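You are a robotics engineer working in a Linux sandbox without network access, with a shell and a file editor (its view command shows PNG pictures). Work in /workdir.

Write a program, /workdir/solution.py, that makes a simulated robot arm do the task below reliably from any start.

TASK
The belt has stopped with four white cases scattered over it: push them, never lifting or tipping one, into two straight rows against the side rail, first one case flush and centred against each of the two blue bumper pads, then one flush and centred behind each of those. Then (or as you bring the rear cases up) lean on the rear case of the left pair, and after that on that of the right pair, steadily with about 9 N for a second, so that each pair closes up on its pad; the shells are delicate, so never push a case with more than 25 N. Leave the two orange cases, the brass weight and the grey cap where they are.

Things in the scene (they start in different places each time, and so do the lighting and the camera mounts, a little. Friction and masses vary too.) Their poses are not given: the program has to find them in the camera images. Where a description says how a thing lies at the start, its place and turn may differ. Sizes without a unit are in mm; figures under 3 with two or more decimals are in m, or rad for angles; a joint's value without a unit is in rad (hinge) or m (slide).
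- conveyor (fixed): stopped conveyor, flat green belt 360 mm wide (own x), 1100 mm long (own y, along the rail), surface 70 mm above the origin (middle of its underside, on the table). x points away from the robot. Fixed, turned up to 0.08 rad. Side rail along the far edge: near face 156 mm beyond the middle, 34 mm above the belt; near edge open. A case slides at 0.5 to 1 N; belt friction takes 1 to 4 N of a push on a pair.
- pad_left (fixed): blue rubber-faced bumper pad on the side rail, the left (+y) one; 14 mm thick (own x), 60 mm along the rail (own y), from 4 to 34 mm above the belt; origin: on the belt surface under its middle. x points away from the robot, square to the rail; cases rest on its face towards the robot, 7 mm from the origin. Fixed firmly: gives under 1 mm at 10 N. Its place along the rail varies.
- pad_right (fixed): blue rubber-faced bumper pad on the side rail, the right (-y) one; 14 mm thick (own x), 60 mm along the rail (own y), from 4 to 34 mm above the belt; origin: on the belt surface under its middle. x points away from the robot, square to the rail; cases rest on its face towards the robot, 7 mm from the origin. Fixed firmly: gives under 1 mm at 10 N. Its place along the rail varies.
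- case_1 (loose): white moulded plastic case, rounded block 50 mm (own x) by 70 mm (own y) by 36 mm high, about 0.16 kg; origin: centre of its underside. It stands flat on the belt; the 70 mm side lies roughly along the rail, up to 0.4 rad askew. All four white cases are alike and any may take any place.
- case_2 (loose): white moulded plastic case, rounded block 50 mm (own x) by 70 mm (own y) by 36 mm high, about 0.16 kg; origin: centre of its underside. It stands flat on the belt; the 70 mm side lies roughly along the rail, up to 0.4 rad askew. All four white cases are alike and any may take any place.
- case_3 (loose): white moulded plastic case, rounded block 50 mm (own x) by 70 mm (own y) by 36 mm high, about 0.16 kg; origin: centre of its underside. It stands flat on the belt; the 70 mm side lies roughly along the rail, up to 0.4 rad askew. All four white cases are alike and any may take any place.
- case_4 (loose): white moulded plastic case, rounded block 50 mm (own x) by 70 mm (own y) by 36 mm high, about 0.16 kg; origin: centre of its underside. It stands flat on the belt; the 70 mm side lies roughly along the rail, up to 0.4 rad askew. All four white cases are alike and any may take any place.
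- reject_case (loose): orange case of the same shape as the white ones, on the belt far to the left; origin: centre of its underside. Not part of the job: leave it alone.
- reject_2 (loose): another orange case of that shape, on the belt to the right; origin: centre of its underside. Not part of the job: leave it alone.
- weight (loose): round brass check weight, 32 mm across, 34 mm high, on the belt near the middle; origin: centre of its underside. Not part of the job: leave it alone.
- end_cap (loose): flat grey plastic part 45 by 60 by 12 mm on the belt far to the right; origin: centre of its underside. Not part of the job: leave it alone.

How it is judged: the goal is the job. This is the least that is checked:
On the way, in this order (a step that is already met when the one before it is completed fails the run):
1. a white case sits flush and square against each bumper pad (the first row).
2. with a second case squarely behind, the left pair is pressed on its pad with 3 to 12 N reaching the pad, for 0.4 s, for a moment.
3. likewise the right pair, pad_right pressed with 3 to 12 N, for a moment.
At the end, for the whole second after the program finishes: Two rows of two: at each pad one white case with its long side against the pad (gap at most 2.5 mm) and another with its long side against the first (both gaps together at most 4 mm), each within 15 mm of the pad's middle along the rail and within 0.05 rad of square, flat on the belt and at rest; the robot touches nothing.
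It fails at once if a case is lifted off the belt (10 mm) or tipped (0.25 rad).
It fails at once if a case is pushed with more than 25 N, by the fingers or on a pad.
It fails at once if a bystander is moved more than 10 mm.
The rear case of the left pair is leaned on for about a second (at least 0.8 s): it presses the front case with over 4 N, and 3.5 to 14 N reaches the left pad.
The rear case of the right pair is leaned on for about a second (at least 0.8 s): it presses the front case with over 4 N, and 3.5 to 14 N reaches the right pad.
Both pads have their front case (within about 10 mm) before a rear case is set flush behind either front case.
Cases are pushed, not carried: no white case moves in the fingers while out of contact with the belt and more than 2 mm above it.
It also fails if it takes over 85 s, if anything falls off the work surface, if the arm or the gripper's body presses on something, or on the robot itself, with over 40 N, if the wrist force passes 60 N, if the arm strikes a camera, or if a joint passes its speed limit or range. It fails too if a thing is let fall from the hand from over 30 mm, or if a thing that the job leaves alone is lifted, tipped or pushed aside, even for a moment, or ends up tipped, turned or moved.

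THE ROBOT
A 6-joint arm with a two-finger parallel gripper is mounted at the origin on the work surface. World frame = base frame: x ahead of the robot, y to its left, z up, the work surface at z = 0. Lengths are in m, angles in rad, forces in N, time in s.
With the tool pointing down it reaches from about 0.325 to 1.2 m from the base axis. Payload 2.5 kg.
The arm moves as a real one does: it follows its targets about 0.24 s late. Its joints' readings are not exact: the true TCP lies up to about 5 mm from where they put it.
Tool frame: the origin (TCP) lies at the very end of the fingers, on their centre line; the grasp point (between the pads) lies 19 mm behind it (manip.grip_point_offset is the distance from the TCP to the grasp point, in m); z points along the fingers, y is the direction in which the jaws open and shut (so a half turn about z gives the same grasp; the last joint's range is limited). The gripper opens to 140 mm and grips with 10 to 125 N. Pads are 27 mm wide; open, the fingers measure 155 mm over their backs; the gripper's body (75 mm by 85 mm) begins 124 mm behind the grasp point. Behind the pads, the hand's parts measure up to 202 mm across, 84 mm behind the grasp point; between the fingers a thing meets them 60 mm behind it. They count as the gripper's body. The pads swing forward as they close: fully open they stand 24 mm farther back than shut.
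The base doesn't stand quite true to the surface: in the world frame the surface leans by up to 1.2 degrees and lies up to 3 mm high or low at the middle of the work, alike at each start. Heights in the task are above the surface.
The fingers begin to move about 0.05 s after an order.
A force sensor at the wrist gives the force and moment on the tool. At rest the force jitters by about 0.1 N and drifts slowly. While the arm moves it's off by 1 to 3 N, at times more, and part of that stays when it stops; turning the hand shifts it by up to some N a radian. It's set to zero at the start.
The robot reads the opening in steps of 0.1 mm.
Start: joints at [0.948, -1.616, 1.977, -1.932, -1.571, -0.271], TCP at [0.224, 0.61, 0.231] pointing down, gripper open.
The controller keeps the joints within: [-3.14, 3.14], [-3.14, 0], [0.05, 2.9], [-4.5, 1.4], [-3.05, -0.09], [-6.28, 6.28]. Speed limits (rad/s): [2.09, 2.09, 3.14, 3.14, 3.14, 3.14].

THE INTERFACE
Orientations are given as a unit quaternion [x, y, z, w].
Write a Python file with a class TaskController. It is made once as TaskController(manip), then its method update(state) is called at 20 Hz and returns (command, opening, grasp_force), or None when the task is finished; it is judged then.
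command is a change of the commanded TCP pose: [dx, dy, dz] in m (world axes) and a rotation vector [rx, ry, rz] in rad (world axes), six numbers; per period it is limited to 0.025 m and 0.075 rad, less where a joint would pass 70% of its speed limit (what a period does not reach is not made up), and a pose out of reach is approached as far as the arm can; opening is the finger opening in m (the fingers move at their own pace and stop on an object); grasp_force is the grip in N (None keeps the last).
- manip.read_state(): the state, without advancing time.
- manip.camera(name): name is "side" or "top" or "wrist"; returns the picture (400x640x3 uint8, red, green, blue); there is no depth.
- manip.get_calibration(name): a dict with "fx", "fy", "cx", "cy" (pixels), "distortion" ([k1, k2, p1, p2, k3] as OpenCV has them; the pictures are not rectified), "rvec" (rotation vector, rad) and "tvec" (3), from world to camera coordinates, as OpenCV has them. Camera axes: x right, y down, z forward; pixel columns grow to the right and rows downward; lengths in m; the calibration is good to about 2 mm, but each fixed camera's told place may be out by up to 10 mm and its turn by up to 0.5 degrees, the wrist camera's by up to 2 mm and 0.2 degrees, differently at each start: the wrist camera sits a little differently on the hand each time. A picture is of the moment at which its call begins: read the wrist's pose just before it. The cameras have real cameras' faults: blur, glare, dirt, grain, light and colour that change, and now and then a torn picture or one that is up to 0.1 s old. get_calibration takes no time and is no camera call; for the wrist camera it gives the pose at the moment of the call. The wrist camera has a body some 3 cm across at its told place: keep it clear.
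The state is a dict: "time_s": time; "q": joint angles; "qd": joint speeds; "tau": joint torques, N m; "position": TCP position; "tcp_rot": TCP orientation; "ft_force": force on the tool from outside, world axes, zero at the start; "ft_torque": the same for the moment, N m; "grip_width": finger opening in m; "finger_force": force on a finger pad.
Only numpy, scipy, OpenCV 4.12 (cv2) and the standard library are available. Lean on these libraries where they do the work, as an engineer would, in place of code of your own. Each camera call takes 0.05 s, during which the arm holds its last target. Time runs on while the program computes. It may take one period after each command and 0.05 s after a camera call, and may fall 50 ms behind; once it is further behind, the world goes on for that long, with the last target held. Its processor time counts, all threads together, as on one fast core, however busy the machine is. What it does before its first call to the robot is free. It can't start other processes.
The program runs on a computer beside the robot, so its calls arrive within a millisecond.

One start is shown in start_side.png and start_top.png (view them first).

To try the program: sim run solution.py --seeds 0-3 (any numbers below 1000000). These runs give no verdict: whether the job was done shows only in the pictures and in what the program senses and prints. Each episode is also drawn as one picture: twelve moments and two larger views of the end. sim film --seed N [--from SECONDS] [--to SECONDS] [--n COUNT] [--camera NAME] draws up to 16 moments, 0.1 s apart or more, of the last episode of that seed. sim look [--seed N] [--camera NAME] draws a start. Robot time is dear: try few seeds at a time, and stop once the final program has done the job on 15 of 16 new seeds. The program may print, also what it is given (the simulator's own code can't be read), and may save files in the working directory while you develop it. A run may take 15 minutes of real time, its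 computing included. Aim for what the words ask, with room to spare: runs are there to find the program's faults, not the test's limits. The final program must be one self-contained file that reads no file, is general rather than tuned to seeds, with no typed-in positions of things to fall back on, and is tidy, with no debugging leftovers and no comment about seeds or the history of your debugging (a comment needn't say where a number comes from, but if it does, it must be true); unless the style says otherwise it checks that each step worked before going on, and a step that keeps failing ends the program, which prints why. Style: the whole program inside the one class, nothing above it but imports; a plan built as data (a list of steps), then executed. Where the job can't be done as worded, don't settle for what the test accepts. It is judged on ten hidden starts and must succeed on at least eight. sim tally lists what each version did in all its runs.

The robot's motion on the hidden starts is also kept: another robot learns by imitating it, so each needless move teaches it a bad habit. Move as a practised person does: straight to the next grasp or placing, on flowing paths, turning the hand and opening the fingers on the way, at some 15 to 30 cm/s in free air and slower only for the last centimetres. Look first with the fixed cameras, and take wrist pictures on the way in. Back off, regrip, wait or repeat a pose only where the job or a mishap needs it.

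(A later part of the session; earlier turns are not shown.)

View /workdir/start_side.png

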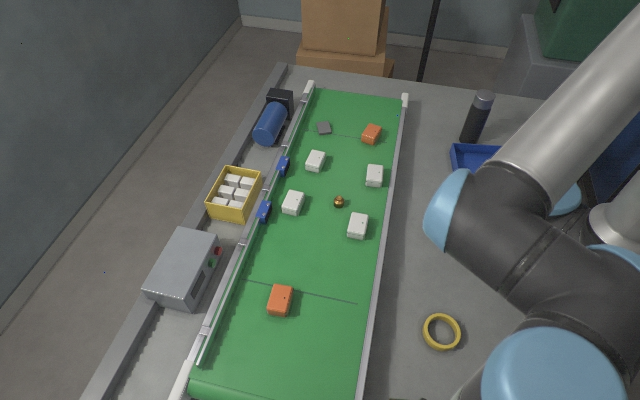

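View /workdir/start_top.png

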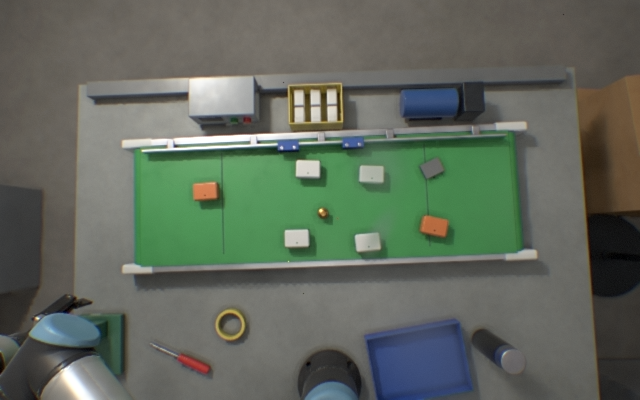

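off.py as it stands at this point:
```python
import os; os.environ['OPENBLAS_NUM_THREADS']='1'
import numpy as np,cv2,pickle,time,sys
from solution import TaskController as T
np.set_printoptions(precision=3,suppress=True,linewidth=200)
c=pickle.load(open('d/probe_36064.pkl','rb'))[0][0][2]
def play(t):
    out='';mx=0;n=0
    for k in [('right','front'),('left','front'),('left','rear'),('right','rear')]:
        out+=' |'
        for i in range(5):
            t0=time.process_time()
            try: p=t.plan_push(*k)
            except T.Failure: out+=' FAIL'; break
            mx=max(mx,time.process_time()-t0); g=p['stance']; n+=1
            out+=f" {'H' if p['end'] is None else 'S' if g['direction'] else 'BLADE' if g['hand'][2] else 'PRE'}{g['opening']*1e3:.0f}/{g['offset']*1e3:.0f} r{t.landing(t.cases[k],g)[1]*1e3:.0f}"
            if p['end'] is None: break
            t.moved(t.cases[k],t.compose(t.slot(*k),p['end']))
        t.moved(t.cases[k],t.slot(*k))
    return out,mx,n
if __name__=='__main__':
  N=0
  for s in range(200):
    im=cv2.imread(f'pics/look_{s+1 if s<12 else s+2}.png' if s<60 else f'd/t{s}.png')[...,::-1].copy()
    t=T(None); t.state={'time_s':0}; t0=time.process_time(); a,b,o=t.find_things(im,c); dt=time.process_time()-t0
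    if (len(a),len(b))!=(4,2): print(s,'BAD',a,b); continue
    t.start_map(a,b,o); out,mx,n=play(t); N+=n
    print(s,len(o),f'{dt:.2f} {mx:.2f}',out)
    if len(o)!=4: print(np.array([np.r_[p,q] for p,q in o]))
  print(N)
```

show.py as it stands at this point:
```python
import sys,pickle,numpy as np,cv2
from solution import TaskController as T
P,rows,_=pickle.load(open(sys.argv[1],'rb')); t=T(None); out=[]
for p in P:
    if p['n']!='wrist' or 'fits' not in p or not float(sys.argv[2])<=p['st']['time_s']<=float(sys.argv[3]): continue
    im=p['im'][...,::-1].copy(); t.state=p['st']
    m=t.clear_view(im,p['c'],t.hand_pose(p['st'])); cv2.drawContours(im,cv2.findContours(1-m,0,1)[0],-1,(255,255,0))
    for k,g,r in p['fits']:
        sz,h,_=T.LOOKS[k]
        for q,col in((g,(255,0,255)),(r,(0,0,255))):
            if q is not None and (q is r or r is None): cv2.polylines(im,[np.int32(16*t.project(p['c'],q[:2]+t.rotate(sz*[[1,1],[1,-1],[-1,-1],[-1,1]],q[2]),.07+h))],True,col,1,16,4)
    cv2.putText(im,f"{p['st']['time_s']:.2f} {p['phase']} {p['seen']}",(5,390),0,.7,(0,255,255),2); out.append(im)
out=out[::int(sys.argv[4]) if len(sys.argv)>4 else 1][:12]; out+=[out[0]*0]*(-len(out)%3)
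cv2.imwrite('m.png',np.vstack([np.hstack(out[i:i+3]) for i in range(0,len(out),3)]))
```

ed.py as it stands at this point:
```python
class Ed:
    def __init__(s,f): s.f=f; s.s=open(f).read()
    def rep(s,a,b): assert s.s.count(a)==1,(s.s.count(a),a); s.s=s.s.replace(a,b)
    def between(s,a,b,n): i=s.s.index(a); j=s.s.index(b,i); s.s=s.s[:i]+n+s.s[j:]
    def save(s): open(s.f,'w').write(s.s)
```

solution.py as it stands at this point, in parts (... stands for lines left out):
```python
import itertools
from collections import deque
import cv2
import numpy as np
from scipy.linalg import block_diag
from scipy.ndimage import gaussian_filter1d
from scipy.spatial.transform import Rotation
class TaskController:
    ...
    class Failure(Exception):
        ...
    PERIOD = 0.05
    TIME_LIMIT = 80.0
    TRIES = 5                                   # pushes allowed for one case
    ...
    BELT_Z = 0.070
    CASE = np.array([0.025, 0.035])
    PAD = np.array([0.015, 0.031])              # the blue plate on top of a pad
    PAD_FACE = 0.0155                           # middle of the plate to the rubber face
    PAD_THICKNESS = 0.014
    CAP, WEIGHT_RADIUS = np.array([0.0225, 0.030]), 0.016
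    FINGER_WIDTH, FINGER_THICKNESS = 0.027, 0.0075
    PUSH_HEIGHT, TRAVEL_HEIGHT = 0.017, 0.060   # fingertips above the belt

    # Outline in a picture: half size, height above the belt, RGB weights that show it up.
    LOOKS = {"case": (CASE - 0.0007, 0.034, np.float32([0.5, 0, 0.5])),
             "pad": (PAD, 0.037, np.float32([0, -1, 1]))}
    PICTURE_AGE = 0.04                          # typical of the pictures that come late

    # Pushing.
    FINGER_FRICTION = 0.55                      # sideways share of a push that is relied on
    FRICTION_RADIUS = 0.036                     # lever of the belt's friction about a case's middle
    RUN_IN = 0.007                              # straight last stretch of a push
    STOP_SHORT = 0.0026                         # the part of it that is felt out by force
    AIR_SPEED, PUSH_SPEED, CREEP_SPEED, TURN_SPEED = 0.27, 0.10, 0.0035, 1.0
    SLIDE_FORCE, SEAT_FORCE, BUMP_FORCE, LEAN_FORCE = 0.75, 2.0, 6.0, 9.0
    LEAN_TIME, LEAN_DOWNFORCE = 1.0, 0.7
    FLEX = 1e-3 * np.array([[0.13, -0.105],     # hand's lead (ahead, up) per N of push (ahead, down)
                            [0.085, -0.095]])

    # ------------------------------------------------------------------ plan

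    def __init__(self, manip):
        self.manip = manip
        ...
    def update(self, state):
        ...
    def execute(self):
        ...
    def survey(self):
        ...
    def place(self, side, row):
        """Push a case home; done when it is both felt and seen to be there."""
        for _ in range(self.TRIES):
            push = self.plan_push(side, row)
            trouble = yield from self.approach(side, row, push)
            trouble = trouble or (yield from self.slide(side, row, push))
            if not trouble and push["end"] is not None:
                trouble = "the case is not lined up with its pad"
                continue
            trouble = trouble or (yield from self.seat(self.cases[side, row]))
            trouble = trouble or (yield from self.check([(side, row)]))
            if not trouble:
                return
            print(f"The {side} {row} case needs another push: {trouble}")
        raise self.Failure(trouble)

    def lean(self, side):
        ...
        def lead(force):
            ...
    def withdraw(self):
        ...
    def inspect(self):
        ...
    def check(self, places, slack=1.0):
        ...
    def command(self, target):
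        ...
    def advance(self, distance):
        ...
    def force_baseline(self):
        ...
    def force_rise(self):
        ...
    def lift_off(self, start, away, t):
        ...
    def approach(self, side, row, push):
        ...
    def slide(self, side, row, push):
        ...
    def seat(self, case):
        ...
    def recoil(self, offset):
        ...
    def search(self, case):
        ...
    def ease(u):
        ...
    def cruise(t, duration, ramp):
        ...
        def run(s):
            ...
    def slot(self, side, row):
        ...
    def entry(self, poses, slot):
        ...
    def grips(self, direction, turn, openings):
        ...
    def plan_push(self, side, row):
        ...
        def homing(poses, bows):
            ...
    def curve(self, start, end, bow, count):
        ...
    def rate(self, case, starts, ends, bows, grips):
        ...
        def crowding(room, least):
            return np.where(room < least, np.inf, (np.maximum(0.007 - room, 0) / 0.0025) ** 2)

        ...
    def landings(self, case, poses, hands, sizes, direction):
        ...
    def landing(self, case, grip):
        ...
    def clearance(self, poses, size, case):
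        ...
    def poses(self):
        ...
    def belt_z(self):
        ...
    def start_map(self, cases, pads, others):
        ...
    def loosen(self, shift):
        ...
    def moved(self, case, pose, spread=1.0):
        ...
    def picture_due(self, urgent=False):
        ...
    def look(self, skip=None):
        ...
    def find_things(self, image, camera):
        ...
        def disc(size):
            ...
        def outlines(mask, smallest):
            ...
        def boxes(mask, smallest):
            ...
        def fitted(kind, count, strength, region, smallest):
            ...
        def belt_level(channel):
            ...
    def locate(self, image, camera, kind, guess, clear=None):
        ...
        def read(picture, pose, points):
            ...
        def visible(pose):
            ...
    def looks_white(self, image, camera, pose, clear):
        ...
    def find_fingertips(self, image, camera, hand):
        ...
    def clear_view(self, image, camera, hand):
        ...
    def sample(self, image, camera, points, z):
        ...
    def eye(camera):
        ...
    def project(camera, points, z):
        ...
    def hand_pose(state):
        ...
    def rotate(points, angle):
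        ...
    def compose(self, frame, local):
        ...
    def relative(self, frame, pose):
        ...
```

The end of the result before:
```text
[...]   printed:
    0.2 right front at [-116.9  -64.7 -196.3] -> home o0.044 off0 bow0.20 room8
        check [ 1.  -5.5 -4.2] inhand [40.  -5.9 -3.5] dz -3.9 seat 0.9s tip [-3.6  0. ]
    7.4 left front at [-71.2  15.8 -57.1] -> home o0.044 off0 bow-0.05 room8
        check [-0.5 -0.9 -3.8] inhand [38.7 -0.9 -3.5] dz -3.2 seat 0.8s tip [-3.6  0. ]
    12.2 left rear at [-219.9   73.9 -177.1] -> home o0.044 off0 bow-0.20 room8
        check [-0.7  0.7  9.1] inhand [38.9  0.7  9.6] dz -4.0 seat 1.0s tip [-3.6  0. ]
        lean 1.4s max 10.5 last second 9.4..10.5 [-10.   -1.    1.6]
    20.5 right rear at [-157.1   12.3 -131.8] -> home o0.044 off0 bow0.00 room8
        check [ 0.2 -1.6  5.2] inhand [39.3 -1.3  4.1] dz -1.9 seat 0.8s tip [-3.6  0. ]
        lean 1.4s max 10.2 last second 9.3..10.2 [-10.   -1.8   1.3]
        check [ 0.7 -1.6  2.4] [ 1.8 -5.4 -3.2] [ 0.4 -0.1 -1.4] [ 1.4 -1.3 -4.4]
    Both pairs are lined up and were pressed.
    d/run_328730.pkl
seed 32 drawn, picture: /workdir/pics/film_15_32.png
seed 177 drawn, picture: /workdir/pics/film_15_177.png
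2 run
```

```bash
cd /workdir; cat > slip.py <<'E'
from off import *
import glob
D=[]
for f in sorted(glob.glob('d/run_*.pkl'))[1:]:
    P,rows,U=pickle.load(open(f,'rb')); t=T(None); t.start_map(*t.find_things(np.sort([p['im'] for p in P[:3]],0)[1],P[0]['c'])); P=P[3:]; cl=[]
    for n,(t0,k,p) in enumerate(U):
        g=p.get('stance') or p['grip']; t1=U[n+1][0] if n+1<len(U) else 99
        Q=[q for q in P if t0<q['st']['time_s']<=t1+.01]; a=[q for q in Q if q['phase']=='approach'][-1]; t.mean=a['mean'].copy()
        R=[r for r in rows if t0+1.1<r[0]<t1 and r[3][3]<t.belt_z+.038 and r[1] in('approach','slide')]
        H=np.array([r[3][:3] for r in R]); own=t.clearance(H[:3],g['size'],9)[:,k].min(); cl.append((round(own*1e3,1),round(t.clearance(H,g['size'],k).min()*1e3)))
        if p['end'] is None:
            b=[q for q in Q if q['phase']=='check'][-1]; e=b['mean'][3*k:3*k+3]; _,d,L,_=t.curve(t.poses[k],e,p['bow'],20)
            D.append([abs(np.tan(d)),L*1e3,-np.sign(d)*1e3*(t.relative(t.hand_pose(b['st'])[:3],e)[1]+g['offset'])])
    print(f,np.array(cl).tolist())
D=np.array(D); print(D[np.argsort(D[:,0])][-18:])
E
python3 slip.py
```

```text
d/run_240491.pkl [[7.7, 14.0], [7.5, -25.0], [7.6, -24.0], [7.4, 25.0], [7.4, 6.0]]
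d/run_328730.pkl [[7.9, 15.0], [7.8, 60.0], [7.2, 59.0], [7.6, 34.0]]
d/run_364142.pkl [[7.9, 66.0], [7.6, 38.0], [7.7, 44.0], [7.6, 8.0], [7.6, 41.0], [7.9, 21.0], [7.5, 6.0], [7.7, 59.0]]
d/run_536064.pkl [[7.9, 12.0], [7.9, 37.0], [7.6, 22.0], [7.5, 59.0]]
d/run_55127.pkl [[7.9, 41.0], [7.7, 15.0], [8.0, 57.0], [7.6, 41.0], [7.7, 45.0]]
d/run_569282.pkl [[7.7, 52.0], [7.9, 25.0], [8.1, 37.0], [7.9, 21.0], [7.6, 30.0], [7.7, 41.0]]
d/run_678937.pkl [[7.9, 34.0], [2.8, 7.0], [7.5, 26.0], [7.6, 58.0]]
d/run_687057.pkl [[8.1, 63.0], [7.8, 58.0], [7.8, 48.0], [7.6, 58.0], [7.7, 37.0]]
d/run_904239.pkl [[6.4, 7.0], [7.7, 45.0], [7.8, 9.0], [7.6, 59.0], [7.5, 33.0]]
[[  0.16  177.992   0.573]
 [  0.163  33.273  -0.015]
 [  0.17  139.288   1.852]
 [  0.184 128.383   1.149]
 [  0.184  72.742  -0.898]
 [  0.227  55.804   1.148]
 [  0.228 195.146   1.754]
 [  0.239  54.076   0.287]
 [  0.25  186.286   0.979]
 [  0.257  97.061   2.409]
 [  0.279 149.604   1.816]
 [  0.287 164.004   2.061]
 [  0.308 107.462  -0.581]
 [  0.323 136.169   1.235]
 [  0.38   11.854  -0.395]
 [  0.383  72.02    1.35 ]
 [  0.389 147.938   3.26 ]
 [  0.436 132.173   5.854]]
```

```bash
cd /workdir; python3 - <<'E'
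from off import *
P,rows,U=pickle.load(open('d/run_240491.pkl','rb')); t=T(None); t.start_map(*t.find_things(np.sort([p['im'] for p in P[:3]],0)[1],P[0]['c'])); print(t.poses,t.shapes,[(round(u[0],1),u[1]) for u in U])
for p in P[3:]:
    if p['st']['time_s']<16: print(round(p['st']['time_s'],1),p['phase'],p['seen'],p['mean'][:12])
E
python3 show.py d/run_240491.pkl 2.5 13 2
```

View /workdir/m.png

```text
[[ 0.547  0.073  0.116]
 [ 0.428  0.153  0.198]
 [ 0.553 -0.119 -0.366]
 [ 0.43  -0.068 -0.21 ]
 [ 0.698  0.103 -0.051]
 [ 0.693 -0.068 -0.048]
 [ 0.63   0.407 -0.494]
 [ 0.504 -0.014  0.   ]
 [ 0.438 -0.285 -0.427]
 [ 0.579 -0.414  0.266]] [[0.025 0.035 0.   ]
 [0.025 0.035 0.   ]
 [0.025 0.035 0.   ]
 [0.025 0.035 0.   ]
 [0.015 0.031 0.   ]
 [0.015 0.031 0.   ]
 [0.029 0.041 0.002]
 [0.    0.    0.018]
 [0.029 0.042 0.002]
 [0.027 0.034 0.002]] [(0.3, np.int64(2)), (5.8, np.int64(2)), (10.2, np.int64(0)), (15.4, np.int64(1)), (22.8, np.int64(3))]
2.5 approach [0, 1, 2, 3] [ 0.546  0.08   0.106  0.428  0.161  0.198  0.551 -0.11  -0.37   0.429 -0.059 -0.213]
2.8 approach [0, 1, 2, 3] [ 0.547  0.079  0.114  0.429  0.159  0.202  0.552 -0.112 -0.371  0.43  -0.06  -0.211]
3.1 approach [0, 1, 2, 3] [ 0.547  0.078  0.111  0.429  0.159  0.203  0.553 -0.113 -0.371  0.431 -0.062 -0.214]
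3.4 approach [0, 1, 2] [ 0.547  0.078  0.109  0.429  0.158  0.203  0.553 -0.114 -0.369  0.431 -0.062 -0.215]
3.7 approach [0, 1, 2, 4, 5] [ 0.547  0.078  0.108  0.429  0.158  0.202  0.553 -0.114 -0.366  0.431 -0.063 -0.215]
4.0 approach [0, 1, 2, 4, 5] [ 0.547  0.077  0.108  0.429  0.157  0.201  0.553 -0.115 -0.364  0.431 -0.063 -0.215]
6.4 approach [0, 1, 2, 4, 5] [ 0.546  0.078  0.11   0.428  0.158  0.202  0.567 -0.073 -0.037  0.431 -0.063 -0.213]
6.7 approach [0, 1, 2, 4, 5] [ 0.547  0.078  0.11   0.428  0.158  0.203  0.567 -0.072 -0.051  0.431 -0.063 -0.213]
7.0 approach [0, 1, 2, 4, 5] [ 0.547  0.078  0.111  0.428  0.158  0.202  0.566 -0.072 -0.063  0.431 -0.063 -0.213]
7.3 approach [0, 1, 2, 4, 5] [ 0.547  0.078  0.111  0.428  0.158  0.202  0.565 -0.072 -0.064  0.431 -0.063 -0.213]
8.3 slide [0, 1, 5] [ 0.547  0.078  0.111  0.428  0.158  0.201  0.565 -0.072 -0.064  0.431 -0.063 -0.213]
8.6 slide [0, 1, 4, 5] [ 0.547  0.078  0.112  0.429  0.158  0.201  0.566 -0.072 -0.064  0.431 -0.063 -0.213]
8.9 slide [0, 1, 4, 5] [ 0.547  0.078  0.116  0.429  0.158  0.201  0.566 -0.072 -0.064  0.431 -0.063 -0.213]
10.2 check [2, 4, 5] [ 0.547  0.078  0.115  0.429  0.158  0.201  0.654 -0.061 -0.027  0.431 -0.063 -0.213]
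10.9 approach [0, 2, 4, 5] [ 0.547  0.078  0.115  0.428  0.158  0.201  0.655 -0.062 -0.022  0.431 -0.063 -0.213]
11.2 approach [2, 4, 5] [ 0.547  0.078  0.115  0.428  0.158  0.201  0.655 -0.061 -0.022  0.431 -0.063 -0.213]
11.5 approach [0, 2, 4, 5] [ 0.548  0.079  0.118  0.429  0.158  0.201  0.655 -0.061 -0.02   0.432 -0.063 -0.213]
11.8 approach [0, 2, 4, 5] [ 0.548  0.078  0.119  0.429  0.158  0.201  0.655 -0.061 -0.021  0.432 -0.063 -0.213]
12.1 approach [0, 2, 4] [ 0.548  0.078  0.118  0.429  0.158  0.201  0.655 -0.061 -0.021  0.432 -0.063 -0.213]
13.3 slide [2, 4] [ 0.548  0.078  0.118  0.429  0.158  0.201  0.655 -0.061 -0.021  0.432 -0.063 -0.213]
13.6 slide [2, 4, 5] [ 0.548  0.077  0.117  0.43   0.157  0.2    0.655 -0.061 -0.021  0.432 -0.063 -0.214]
13.9 slide [2, 4, 5] [ 0.549  0.077  0.117  0.43   0.157  0.2    0.655 -0.062 -0.021  0.432 -0.064 -0.214]
15.4 check [0, 2, 4, 5] [ 0.658  0.109 -0.022  0.43   0.156  0.2    0.656 -0.062 -0.021  0.432 -0.064 -0.214]
```

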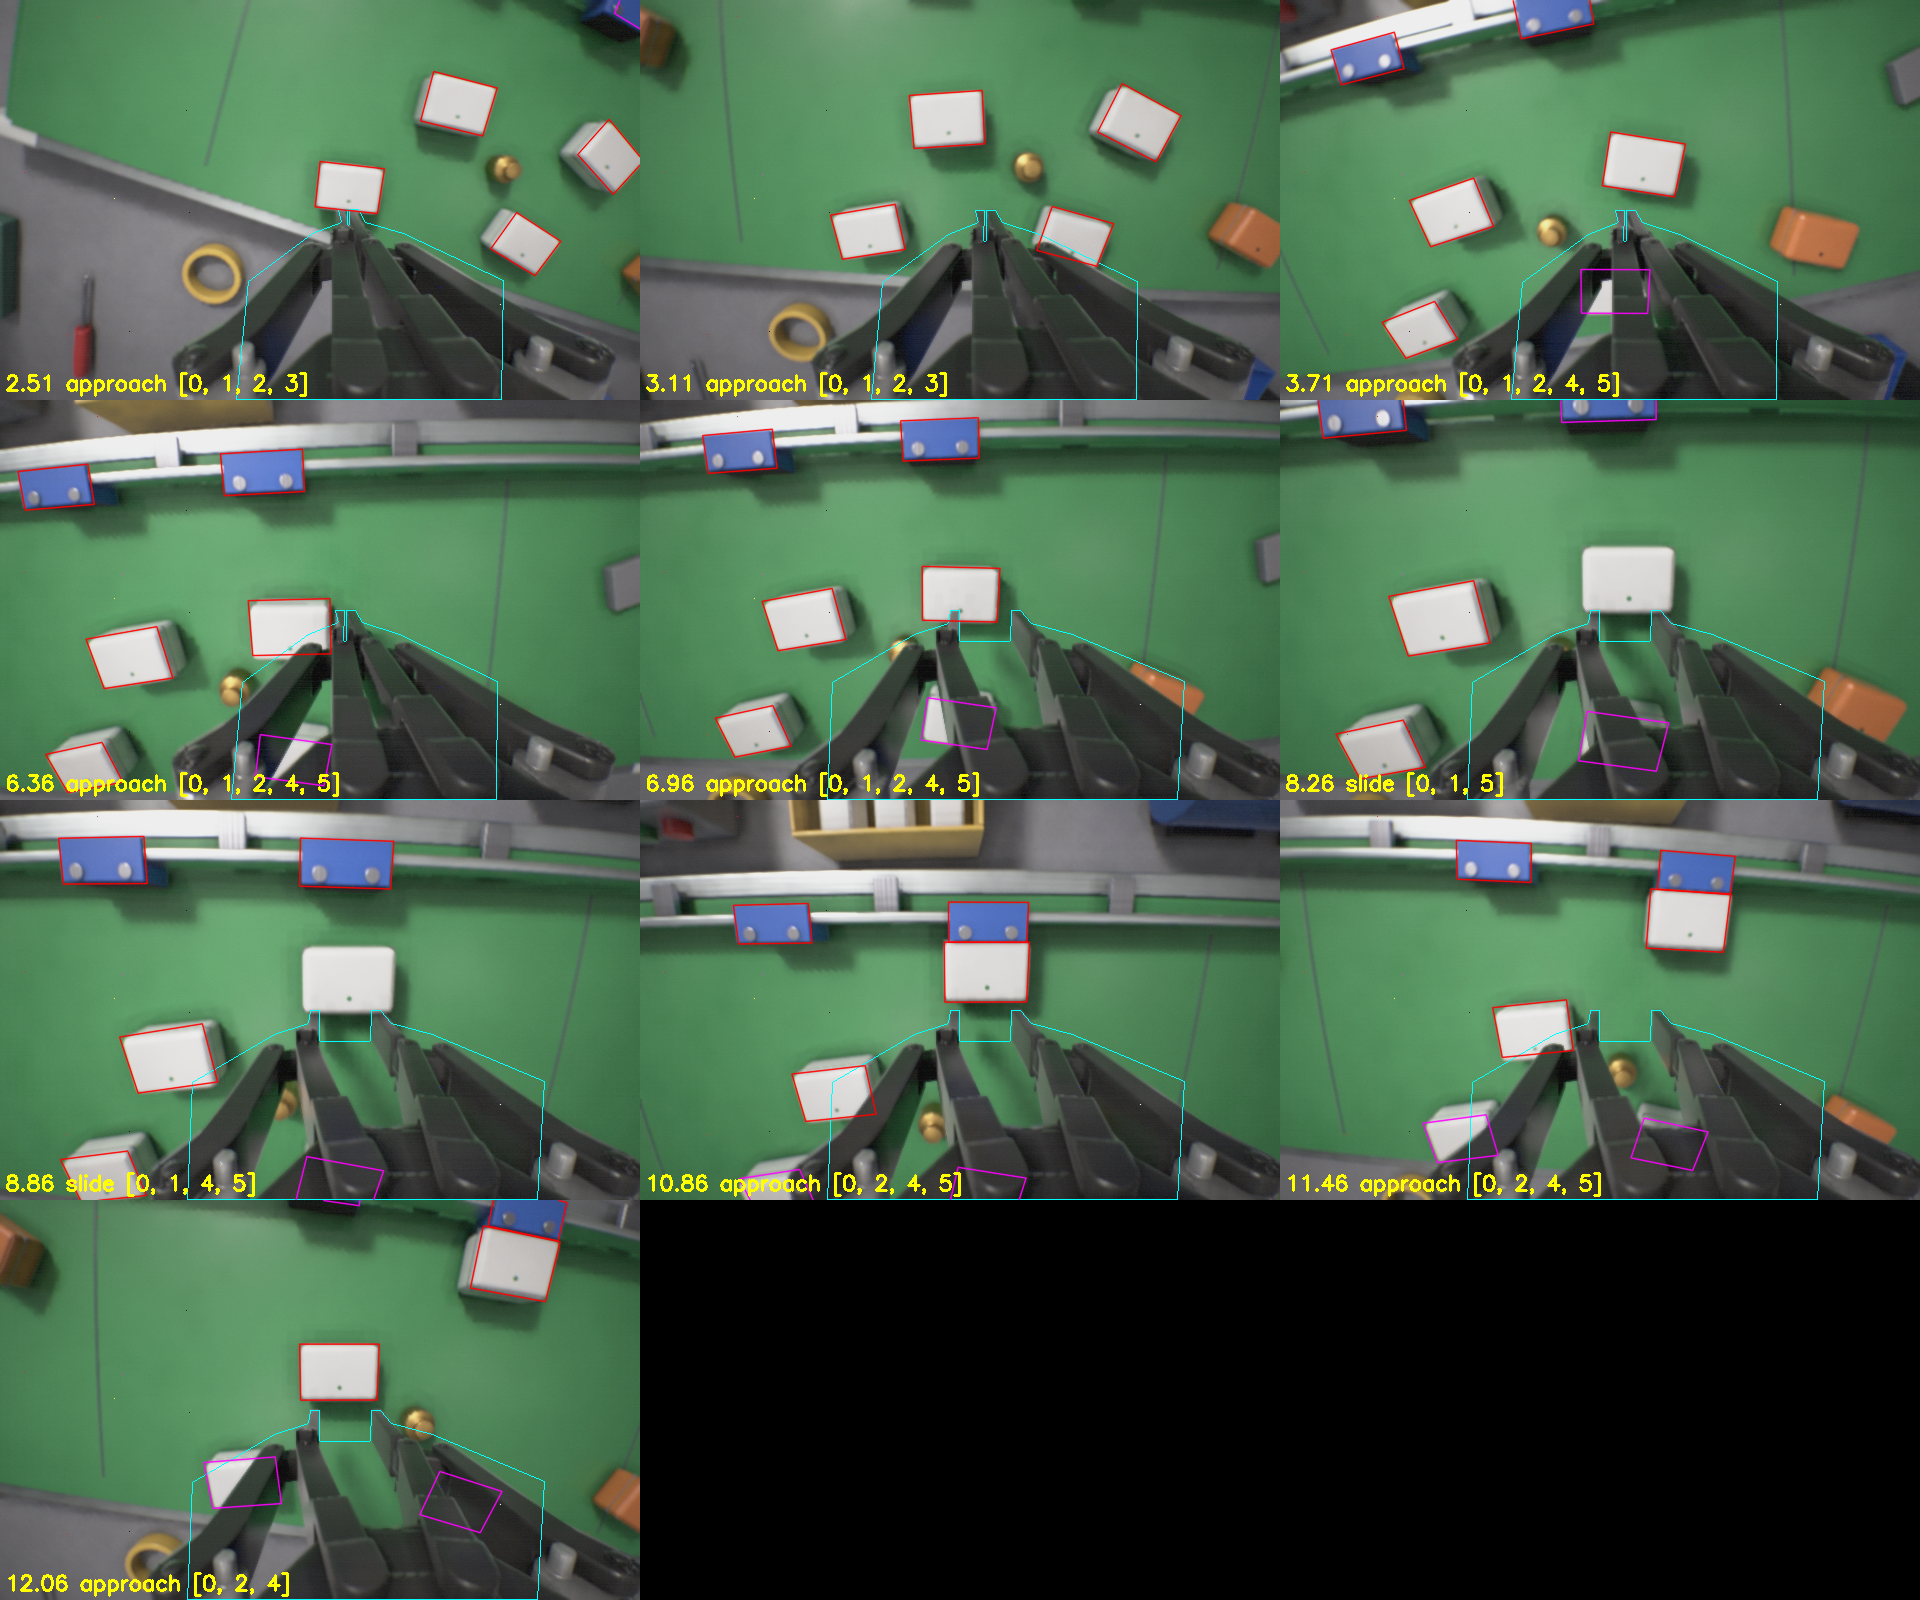

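```bash
cd /workdir; python3 - <<'E'
import pickle
print(pickle.load(open('d/run_240491.pkl','rb'))[0][5]['mean'][18:-1].reshape(-1,3).round(3))
from ed import Ed
e=Ed('solution.py')
e.rep("FINGER_FRICTION = 0.55 ","FINGER_FRICTION = 0.5  ")
e.rep("0) / 0.0025) ** 2","0) / 0.0022) ** 2")
e.rep("# hand's lead (ahead, up) per N of push (ahead, down)","# hand's lead (ahead, up) per N (ahead, down)")
e.rep("the case is not lined up with its pad","the case does not come into line with its pad")
e.save()
E
python3 off.py > off.txt;  grep -E 'FAIL|BAD|BLADE|PRE|H12|r3|S[^|]*S' off.txt; tail -1 off.txt; sed -n 1,300p solution.py; awk 'length>110' solution.py
```

```text
[[ 0.63   0.412 -0.494]
 [ 0.504 -0.008  0.   ]
 [ 0.438 -0.279 -0.426]
 [ 0.579 -0.408  0.266]]
56 4 0.12 0.00  | H44/0 r8 | H12/0 r6 | H44/0 r8 | H44/0 r8
177 4 0.13 0.09  | S2/-8 r8 H44/0 r8 | S2/8 r8 H28/0 r8 | PRE44/0 r8 S2/0 r8 H28/8 r8 | H44/0 r8
974
import itertools
from collections import deque

import cv2
import numpy as np
from scipy.linalg import block_diag
from scipy.ndimage import gaussian_filter1d
from scipy.spatial.transform import Rotation


class TaskController:
    """Pushes four cases into two rows at the bumper pads and leans on each pair.

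    Nothing is gripped. Two spread fingertips steer a case from behind along a
    curve on which it cannot slip; a case too far aside for that first gets a
    push on its short side. The top camera finds the layout and wrist pictures
    refine it on the way. Poses are (x, y, yaw) in the world frame; the hand's
    has its height as a fourth number, and at yaw 0 its camera faces the rail.
    """

    class Failure(Exception):
        """The job cannot go on; the message says why."""

    PERIOD = 0.05
    TIME_LIMIT = 75.0                           # no push is begun later than this
    TRIES = 5                                   # pushes allowed for one case

    # Sizes (half length in own x and y) and heights.
    BELT_Z = 0.070
    CASE = np.array([0.025, 0.035])
    PAD = np.array([0.015, 0.031])              # the blue plate on top of a pad
    PAD_FACE = 0.0155                           # middle of the plate to the rubber face
    PAD_THICKNESS = 0.014
    CAP, WEIGHT_RADIUS = np.array([0.0225, 0.030]), 0.016
    FINGER_WIDTH, FINGER_THICKNESS = 0.027, 0.0075
    PUSH_HEIGHT, TRAVEL_HEIGHT = 0.017, 0.060   # fingertips above the belt

    # Outline in a picture: half size, height above the belt, RGB weights that show it up.
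    LOOKS = {"case": (CASE - 0.0007, 0.034, np.float32([0.5, 0, 0.5])),
             "pad": (PAD, 0.037, np.float32([0, -1, 1]))}
    PICTURE_AGE = 0.04                          # typical of the pictures that come late

    # Pushing.
    FINGER_FRICTION = 0.5                       # sideways share of a push that is relied on
    FRICTION_RADIUS = 0.036                     # lever of the belt's friction about a case's middle
    BYSTANDER_MARGIN = 0.002                    # on top of the room kept from everything
    RUN_IN = 0.007                              # straight last stretch of a push
    STOP_SHORT = 0.0026                         # the part of it that is felt out by force
    AIR_SPEED, PUSH_SPEED, CREEP_SPEED, TURN_SPEED = 0.27, 0.10, 0.0035, 1.0
    SLIDE_FORCE, SEAT_FORCE, BUMP_FORCE, LEAN_FORCE = 0.75, 2.0, 6.0, 9.0
    LEAN_TIME, LEAN_DOWNFORCE = 1.0, 0.7
    FLEX = 1e-3 * np.array([[0.13, -0.105],     # hand's lead (ahead, up) per N (ahead, down)
                            [0.085, -0.095]])

    # ------------------------------------------------------------------ plan

    def __init__(self, manip):
        self.manip = manip
        self.state = None
        self.hand = None                        # commanded pose
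        self.opening = None
        self.away = np.zeros(2)                 # direction in which to leave the last case
        self.kinds = []                         # of the things that the wrist camera tracks
        self.shapes = None                      # of all things on the map: half size, rounding
        self.mean = self.cov = None             # their poses, then the belt's height error
        self.pads, self.cases = {}, {}          # map indices by side and by (side, row)
        self.velocity = np.zeros(4)
        self.forces = deque(maxlen=10)          # the latest wrist force readings
        self.force_zero = None                  # the reading without load, taken when seating
        self.tip_error = np.zeros(2)            # the wrist camera's error at the fingertips
        self.tip_scores = 0.0                   # the evidence for it, summed over pictures
        self.picture_time, self.picture_place = 0.0, None
        self.plan = [
            (self.survey,),
            (self.place, "right", "front"),
            (self.place, "left", "front"),
            (self.place, "left", "rear"),
            (self.lean, "left"),
            (self.place, "right", "rear"),
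            (self.lean, "right"),
            (self.withdraw,),
            (self.inspect,),
        ]
        self.commands = self.execute()

    def update(self, state):
        pose = self.hand_pose(state)
        if self.state is None:
            self.hand, self.opening = pose, state["grip_width"]
        else:
            elapsed = max(state["time_s"] - self.state["time_s"], self.PERIOD)
            self.velocity = (pose - self.hand_pose(self.state)) / elapsed
        self.state = state
        self.forces.append(np.array(state["ft_force"]))
        return next(self.commands, None)

    def execute(self):
        try:
            for step, *arguments in self.plan:
                yield from step(*arguments)
        except self.Failure as reason:
            print(f"Stopped at '{' '.join([step.__name__, *arguments])}': {reason}")
            if self.hand[3] < self.BELT_Z + self.TRAVEL_HEIGHT - 0.01:
                yield from self.withdraw()
        else:
            print("Both pairs are lined up and were pressed.")

    # ----------------------------------------------------------------- steps

    def survey(self):
        """Map the belt with the top camera and give each case its place."""
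        for _ in range(3):
            image = np.sort([self.manip.camera("top") for _ in range(3)], axis=0)[1]    # median
            cases, pads, others = self.find_things(image, self.manip.get_calibration("top"))
            if len(cases) == 4 and len(pads) == 2 and len(others) >= 3:
                self.start_map(cases, pads, others)
                yield self.command(self.hand)
                return
            yield self.command(self.hand)
        raise self.Failure(f"saw only {len(cases)} white cases, {len(pads)} pads and {len(others)} bystanders")

    def place(self, side, row):
        """Push a case home; done when it is both felt and seen to be there."""
        for _ in range(self.TRIES):
            push = self.plan_push(side, row)
            trouble = yield from self.approach(side, row, push)
            trouble = trouble or (yield from self.slide(side, row, push))
            if not trouble and push["end"] is not None:
                trouble = "the case does not come into line with its pad"
                continue
            trouble = trouble or (yield from self.seat(self.cases[side, row]))
            trouble = trouble or (yield from self.check([(side, row)]))
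            if not trouble:
                return
            print(f"The {side} {row} case needs another push: {trouble}")
        raise self.Failure(trouble)

    def lean(self, side):
        """Carry on from seating the rear case: build up the force and hold it.

        The arm flexes downward under the load, so the hand rises a hair to keep
        from pinning the case to the belt, which would take force from the pad.
        """
        def lead(force):
            ahead, up = self.FLEX @ force
            return np.r_[-ahead * self.away, 0, up]

        wanted = np.array([self.LEAN_FORCE, self.LEAN_DOWNFORCE])
        loaded = self.hand_pose(self.state) + lead(wanted)
        for target in np.linspace(self.hand, loaded, 5)[[1, 2, 3, 4, 4, 4, 4]]:
            yield self.command(target)
        start = steady_since = self.state["time_s"]
        while self.state["time_s"] - steady_since < self.LEAN_TIME:
            force = np.mean(list(self.forces)[-2:], axis=0) - self.force_zero
            error = wanted - [force[:2] @ self.away, force[2]]
            if abs(error[0]) > 1.5:
                steady_since = self.state["time_s"]
            if self.state["time_s"] - start > 8.0 or error[0] < -self.LEAN_FORCE:
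                raise self.Failure(f"the force on the {side} pair does not settle")
            target = self.hand + 1.3 * self.PERIOD * lead(error)
            yield self.command(np.r_[target[:3], min(target[3], loaded[3] + 0.001)])

    def withdraw(self):
        """Ease off the last case and rise clear."""
        start, away = self.hand.copy(), self.away
        self.away = np.zeros(2)
        for t in np.arange(1, 19) * self.PERIOD:
            yield self.command(self.lift_off(start, away, t))

    def inspect(self):
        trouble = yield from self.check(list(self.cases), slack=1.6)
        if trouble:
            raise self.Failure(trouble)

    def check(self, places, slack=1.0):
        """Look at cases that should be home; return what is wrong, if anything."""
        low, high = slack * np.array([[-0.0025, -0.008, -0.04], [0.005, 0.008, 0.04]])
        for _ in range(4):
            seen = self.look()
            errors = {p: self.relative(self.slot(*p), self.poses[self.cases[p]]) for p in places}
            places = [p for p in places
                      if self.cases[p] not in seen or ((errors[p] < low) | (errors[p] > high)).any()]
            if not places:
                return None
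            yield self.command(self.hand)
        name, (x, y, yaw) = " ".join(places[0]), errors[places[0]]
        if self.cases[places[0]] not in seen:
            return f"the {name} case is not seen at its place"
        return f"the {name} case is {-1e3 * x:.1f} mm short, {1e3 * y:.1f} mm aside, {yaw:.2f} rad askew"

    # ---------------------------------------------------------------- motion

    def command(self, target):
        """The command towards a hand pose, small enough to be carried out in full."""
        step = target - self.hand
        step = step / max(1.0, np.linalg.norm(step[[0, 1, 3]]) / 0.022, abs(step[2]) / 0.06)
        self.hand = self.hand + step
        return np.array([step[0], step[1], step[3], 0, 0, step[2]]), self.opening, 10.0

    def advance(self, distance):
        return self.command(self.hand - np.r_[self.away * distance, 0, 0])

    def force_baseline(self):
        """The reading of a moment ago; the sensor's own zero wanders as the arm moves."""
        return np.median(list(self.forces)[:-2], axis=0)

    def force_rise(self):
        return self.forces[-1] - self.force_baseline()

    def lift_off(self, start, away, t):
        """Hand pose t seconds into backing off a case and rising above it."""
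        rise = max(self.belt_z + self.TRAVEL_HEIGHT - start[3], 0.0)
        return start + np.r_[0.006 * away * self.ease(t / 0.25), 0, rise * self.ease((t - 0.15) / 0.4)]

    def approach(self, side, row, push):
        """One arc up, across and down to the start of a push, looking on the way."""
        case, stance = self.cases[side, row], push["stance"]
        start, away = self.hand.copy(), self.away
        goal, _ = self.landing(case, stance)
        wait = 0.4 if start[3] < self.belt_z + self.TRAVEL_HEIGHT - 0.01 else 0.0
        ramp = 0.45
        duration = ramp + max(np.linalg.norm(goal[:2] - start[:2]) / self.AIR_SPEED,
                              abs(goal[2] - start[2]) / self.TURN_SPEED, ramp)
        descent = wait + duration - 0.1
        self.away, seen = np.zeros(2), False
        for t in np.arange(self.PERIOD, descent + 0.6, self.PERIOD):
            if t > wait + 0.25:
                self.opening = stance["opening"]
            urgent = t > descent and not seen
            if max(wait + 0.2, descent - 1.2) < t < descent + 0.3 and self.picture_due(urgent):
                seen |= case in self.look()
            landing, room = self.landing(case, stance)
            goal = goal + 0.5 * (landing - goal)
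            if 0.25 < t - descent <= 0.31:      # the last moment above the cases
                change = self.relative(self.slot(side, row), self.poses[case]) - push["start"]
                if not seen:
                    yield from self.search(case)
                if not seen or (abs(change) > [0.01, 0.01, 0.17]).any():
                    return "it was not where expected"
                if room < 0.002:
                    return "no room for the fingers"
            if t > descent and self.force_rise()[2] > self.BUMP_FORCE:
                yield from self.recoil(np.array([0, 0, 0, 0.005]))
                return "the fingers met something on the way down"
            lifted = self.lift_off(start, away, t)
            above = np.r_[goal, self.belt_z + self.TRAVEL_HEIGHT]
            target = lifted + (above - lifted) * self.cruise(t - wait, duration, ramp)
            target[3] -= (self.TRAVEL_HEIGHT - self.PUSH_HEIGHT) * self.ease((t - descent) / 0.6)
            yield self.command(target)
        return None

    def slide(self, side, row, push):
        """Push a case along its curve: to the push's end, or else to just short of home."""
        case, stance, homing = self.cases[side, row], push["stance"], push["end"] is None
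        start, slot = self.poses[case].copy(), self.slot(side, row)
        end = (self.entry(start, self.compose(slot, push["aim"])) if homing
               else self.compose(slot, push["end"]))
        path = self.curve(start, end, push["bow"], 30)[0]
        if homing:
            rest = -self.relative(slot, path[-1])[0] - self.STOP_SHORT
            path = np.vstack([path, self.compose(path[-1], np.array([rest, 0, 0]))])
        track = np.vstack([self.hand[:3], self.compose(path, stance["hand"])])
        along = np.r_[0, np.cumsum(np.linalg.norm(np.diff(track, axis=0) * [1, 1, 0.08], axis=1))]
        ramp = 0.5
        duration = ramp + max(along[-1] / self.PUSH_SPEED, ramp)
        in_hand = self.relative(stance["hand"], np.zeros(3))
        shift, trouble = np.zeros(3), None
        for t in np.arange(self.PERIOD, duration + self.PERIOD, self.PERIOD):
            done = self.cruise(t, duration, ramp)
            heading = self.hand[2] + in_hand[2] + stance["direction"]
            self.away = -np.array([np.cos(heading), np.sin(heading)])
            force = self.force_rise()
            if max(force[:2] @ self.away, force[2]) > self.BUMP_FORCE:
                yield from self.recoil(np.r_[0.002 * self.away, 0, 0.002])
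                trouble = "it met something on the way"
                break
            if homing:
                if 0.3 < duration - t < 0.9 and self.picture_due():
                    self.look(skip=case)
                shift += 0.4 * (self.slot(side, row) - slot - shift)
            pose = [np.interp(done * along[-1], along, column) for column in track.T]
            yield self.command(np.r_[pose + done * shift, self.belt_z + self.PUSH_HEIGHT])
        self.moved(case, self.compose(self.hand[:3], in_hand))
        return trouble

    def seat(self, case):
        """Creep on until the case is felt to stop against what is ahead of it."""
        start = self.hand.copy()
        for _ in range(int(0.008 / (self.CREEP_SPEED * self.PERIOD))):
            creeping = np.linalg.norm(self.velocity[:2]) < 3 * self.CREEP_SPEED
            if self.force_rise()[:2] @ self.away > (self.SEAT_FORCE if creeping else self.BUMP_FORCE):
                self.force_zero = self.force_baseline() - np.r_[self.SLIDE_FORCE * self.away, 0]
                touch = self.hand_pose(self.state)
                self.moved(case, self.poses[case] + (touch - start)[:3])
                lead = (touch - self.hand)[:2] @ self.away
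                yield self.advance(0.0003 - lead)   # the arm lags: leave only a light preload
                return None
            yield self.advance(self.CREEP_SPEED * self.PERIOD)
        return "it met nothing at its place"

        raise self.Failure(f"saw only {len(cases)} white cases, {len(pads)} pads and {len(others)} bystanders")
        ways = [(cost + self.shortest_way(case, end, goal)[0] if np.isfinite(cost) else cost, stance, bow, end)
                for (cost, stance, bow), end in zip(self.steer(case, np.tile(start, (len(ends), 1)), ends), ends)]
        spots, room = self.landings(case, self.poses[case], stance["hand"], stance["size"], stance["direction"])
            pose = self.compose(guess + [0, 0, turns[turn]], cell * np.array([column - reach, row - reach, 0]))
        pixels = self.project(camera, hand[:2] + self.rotate(outline[:, :2], hand[2]), hand[3] + outline[:, 2:])
                                    borderMode=cv2.BORDER_REPLICATE if image.ndim == 3 else cv2.BORDER_CONSTANT))
```

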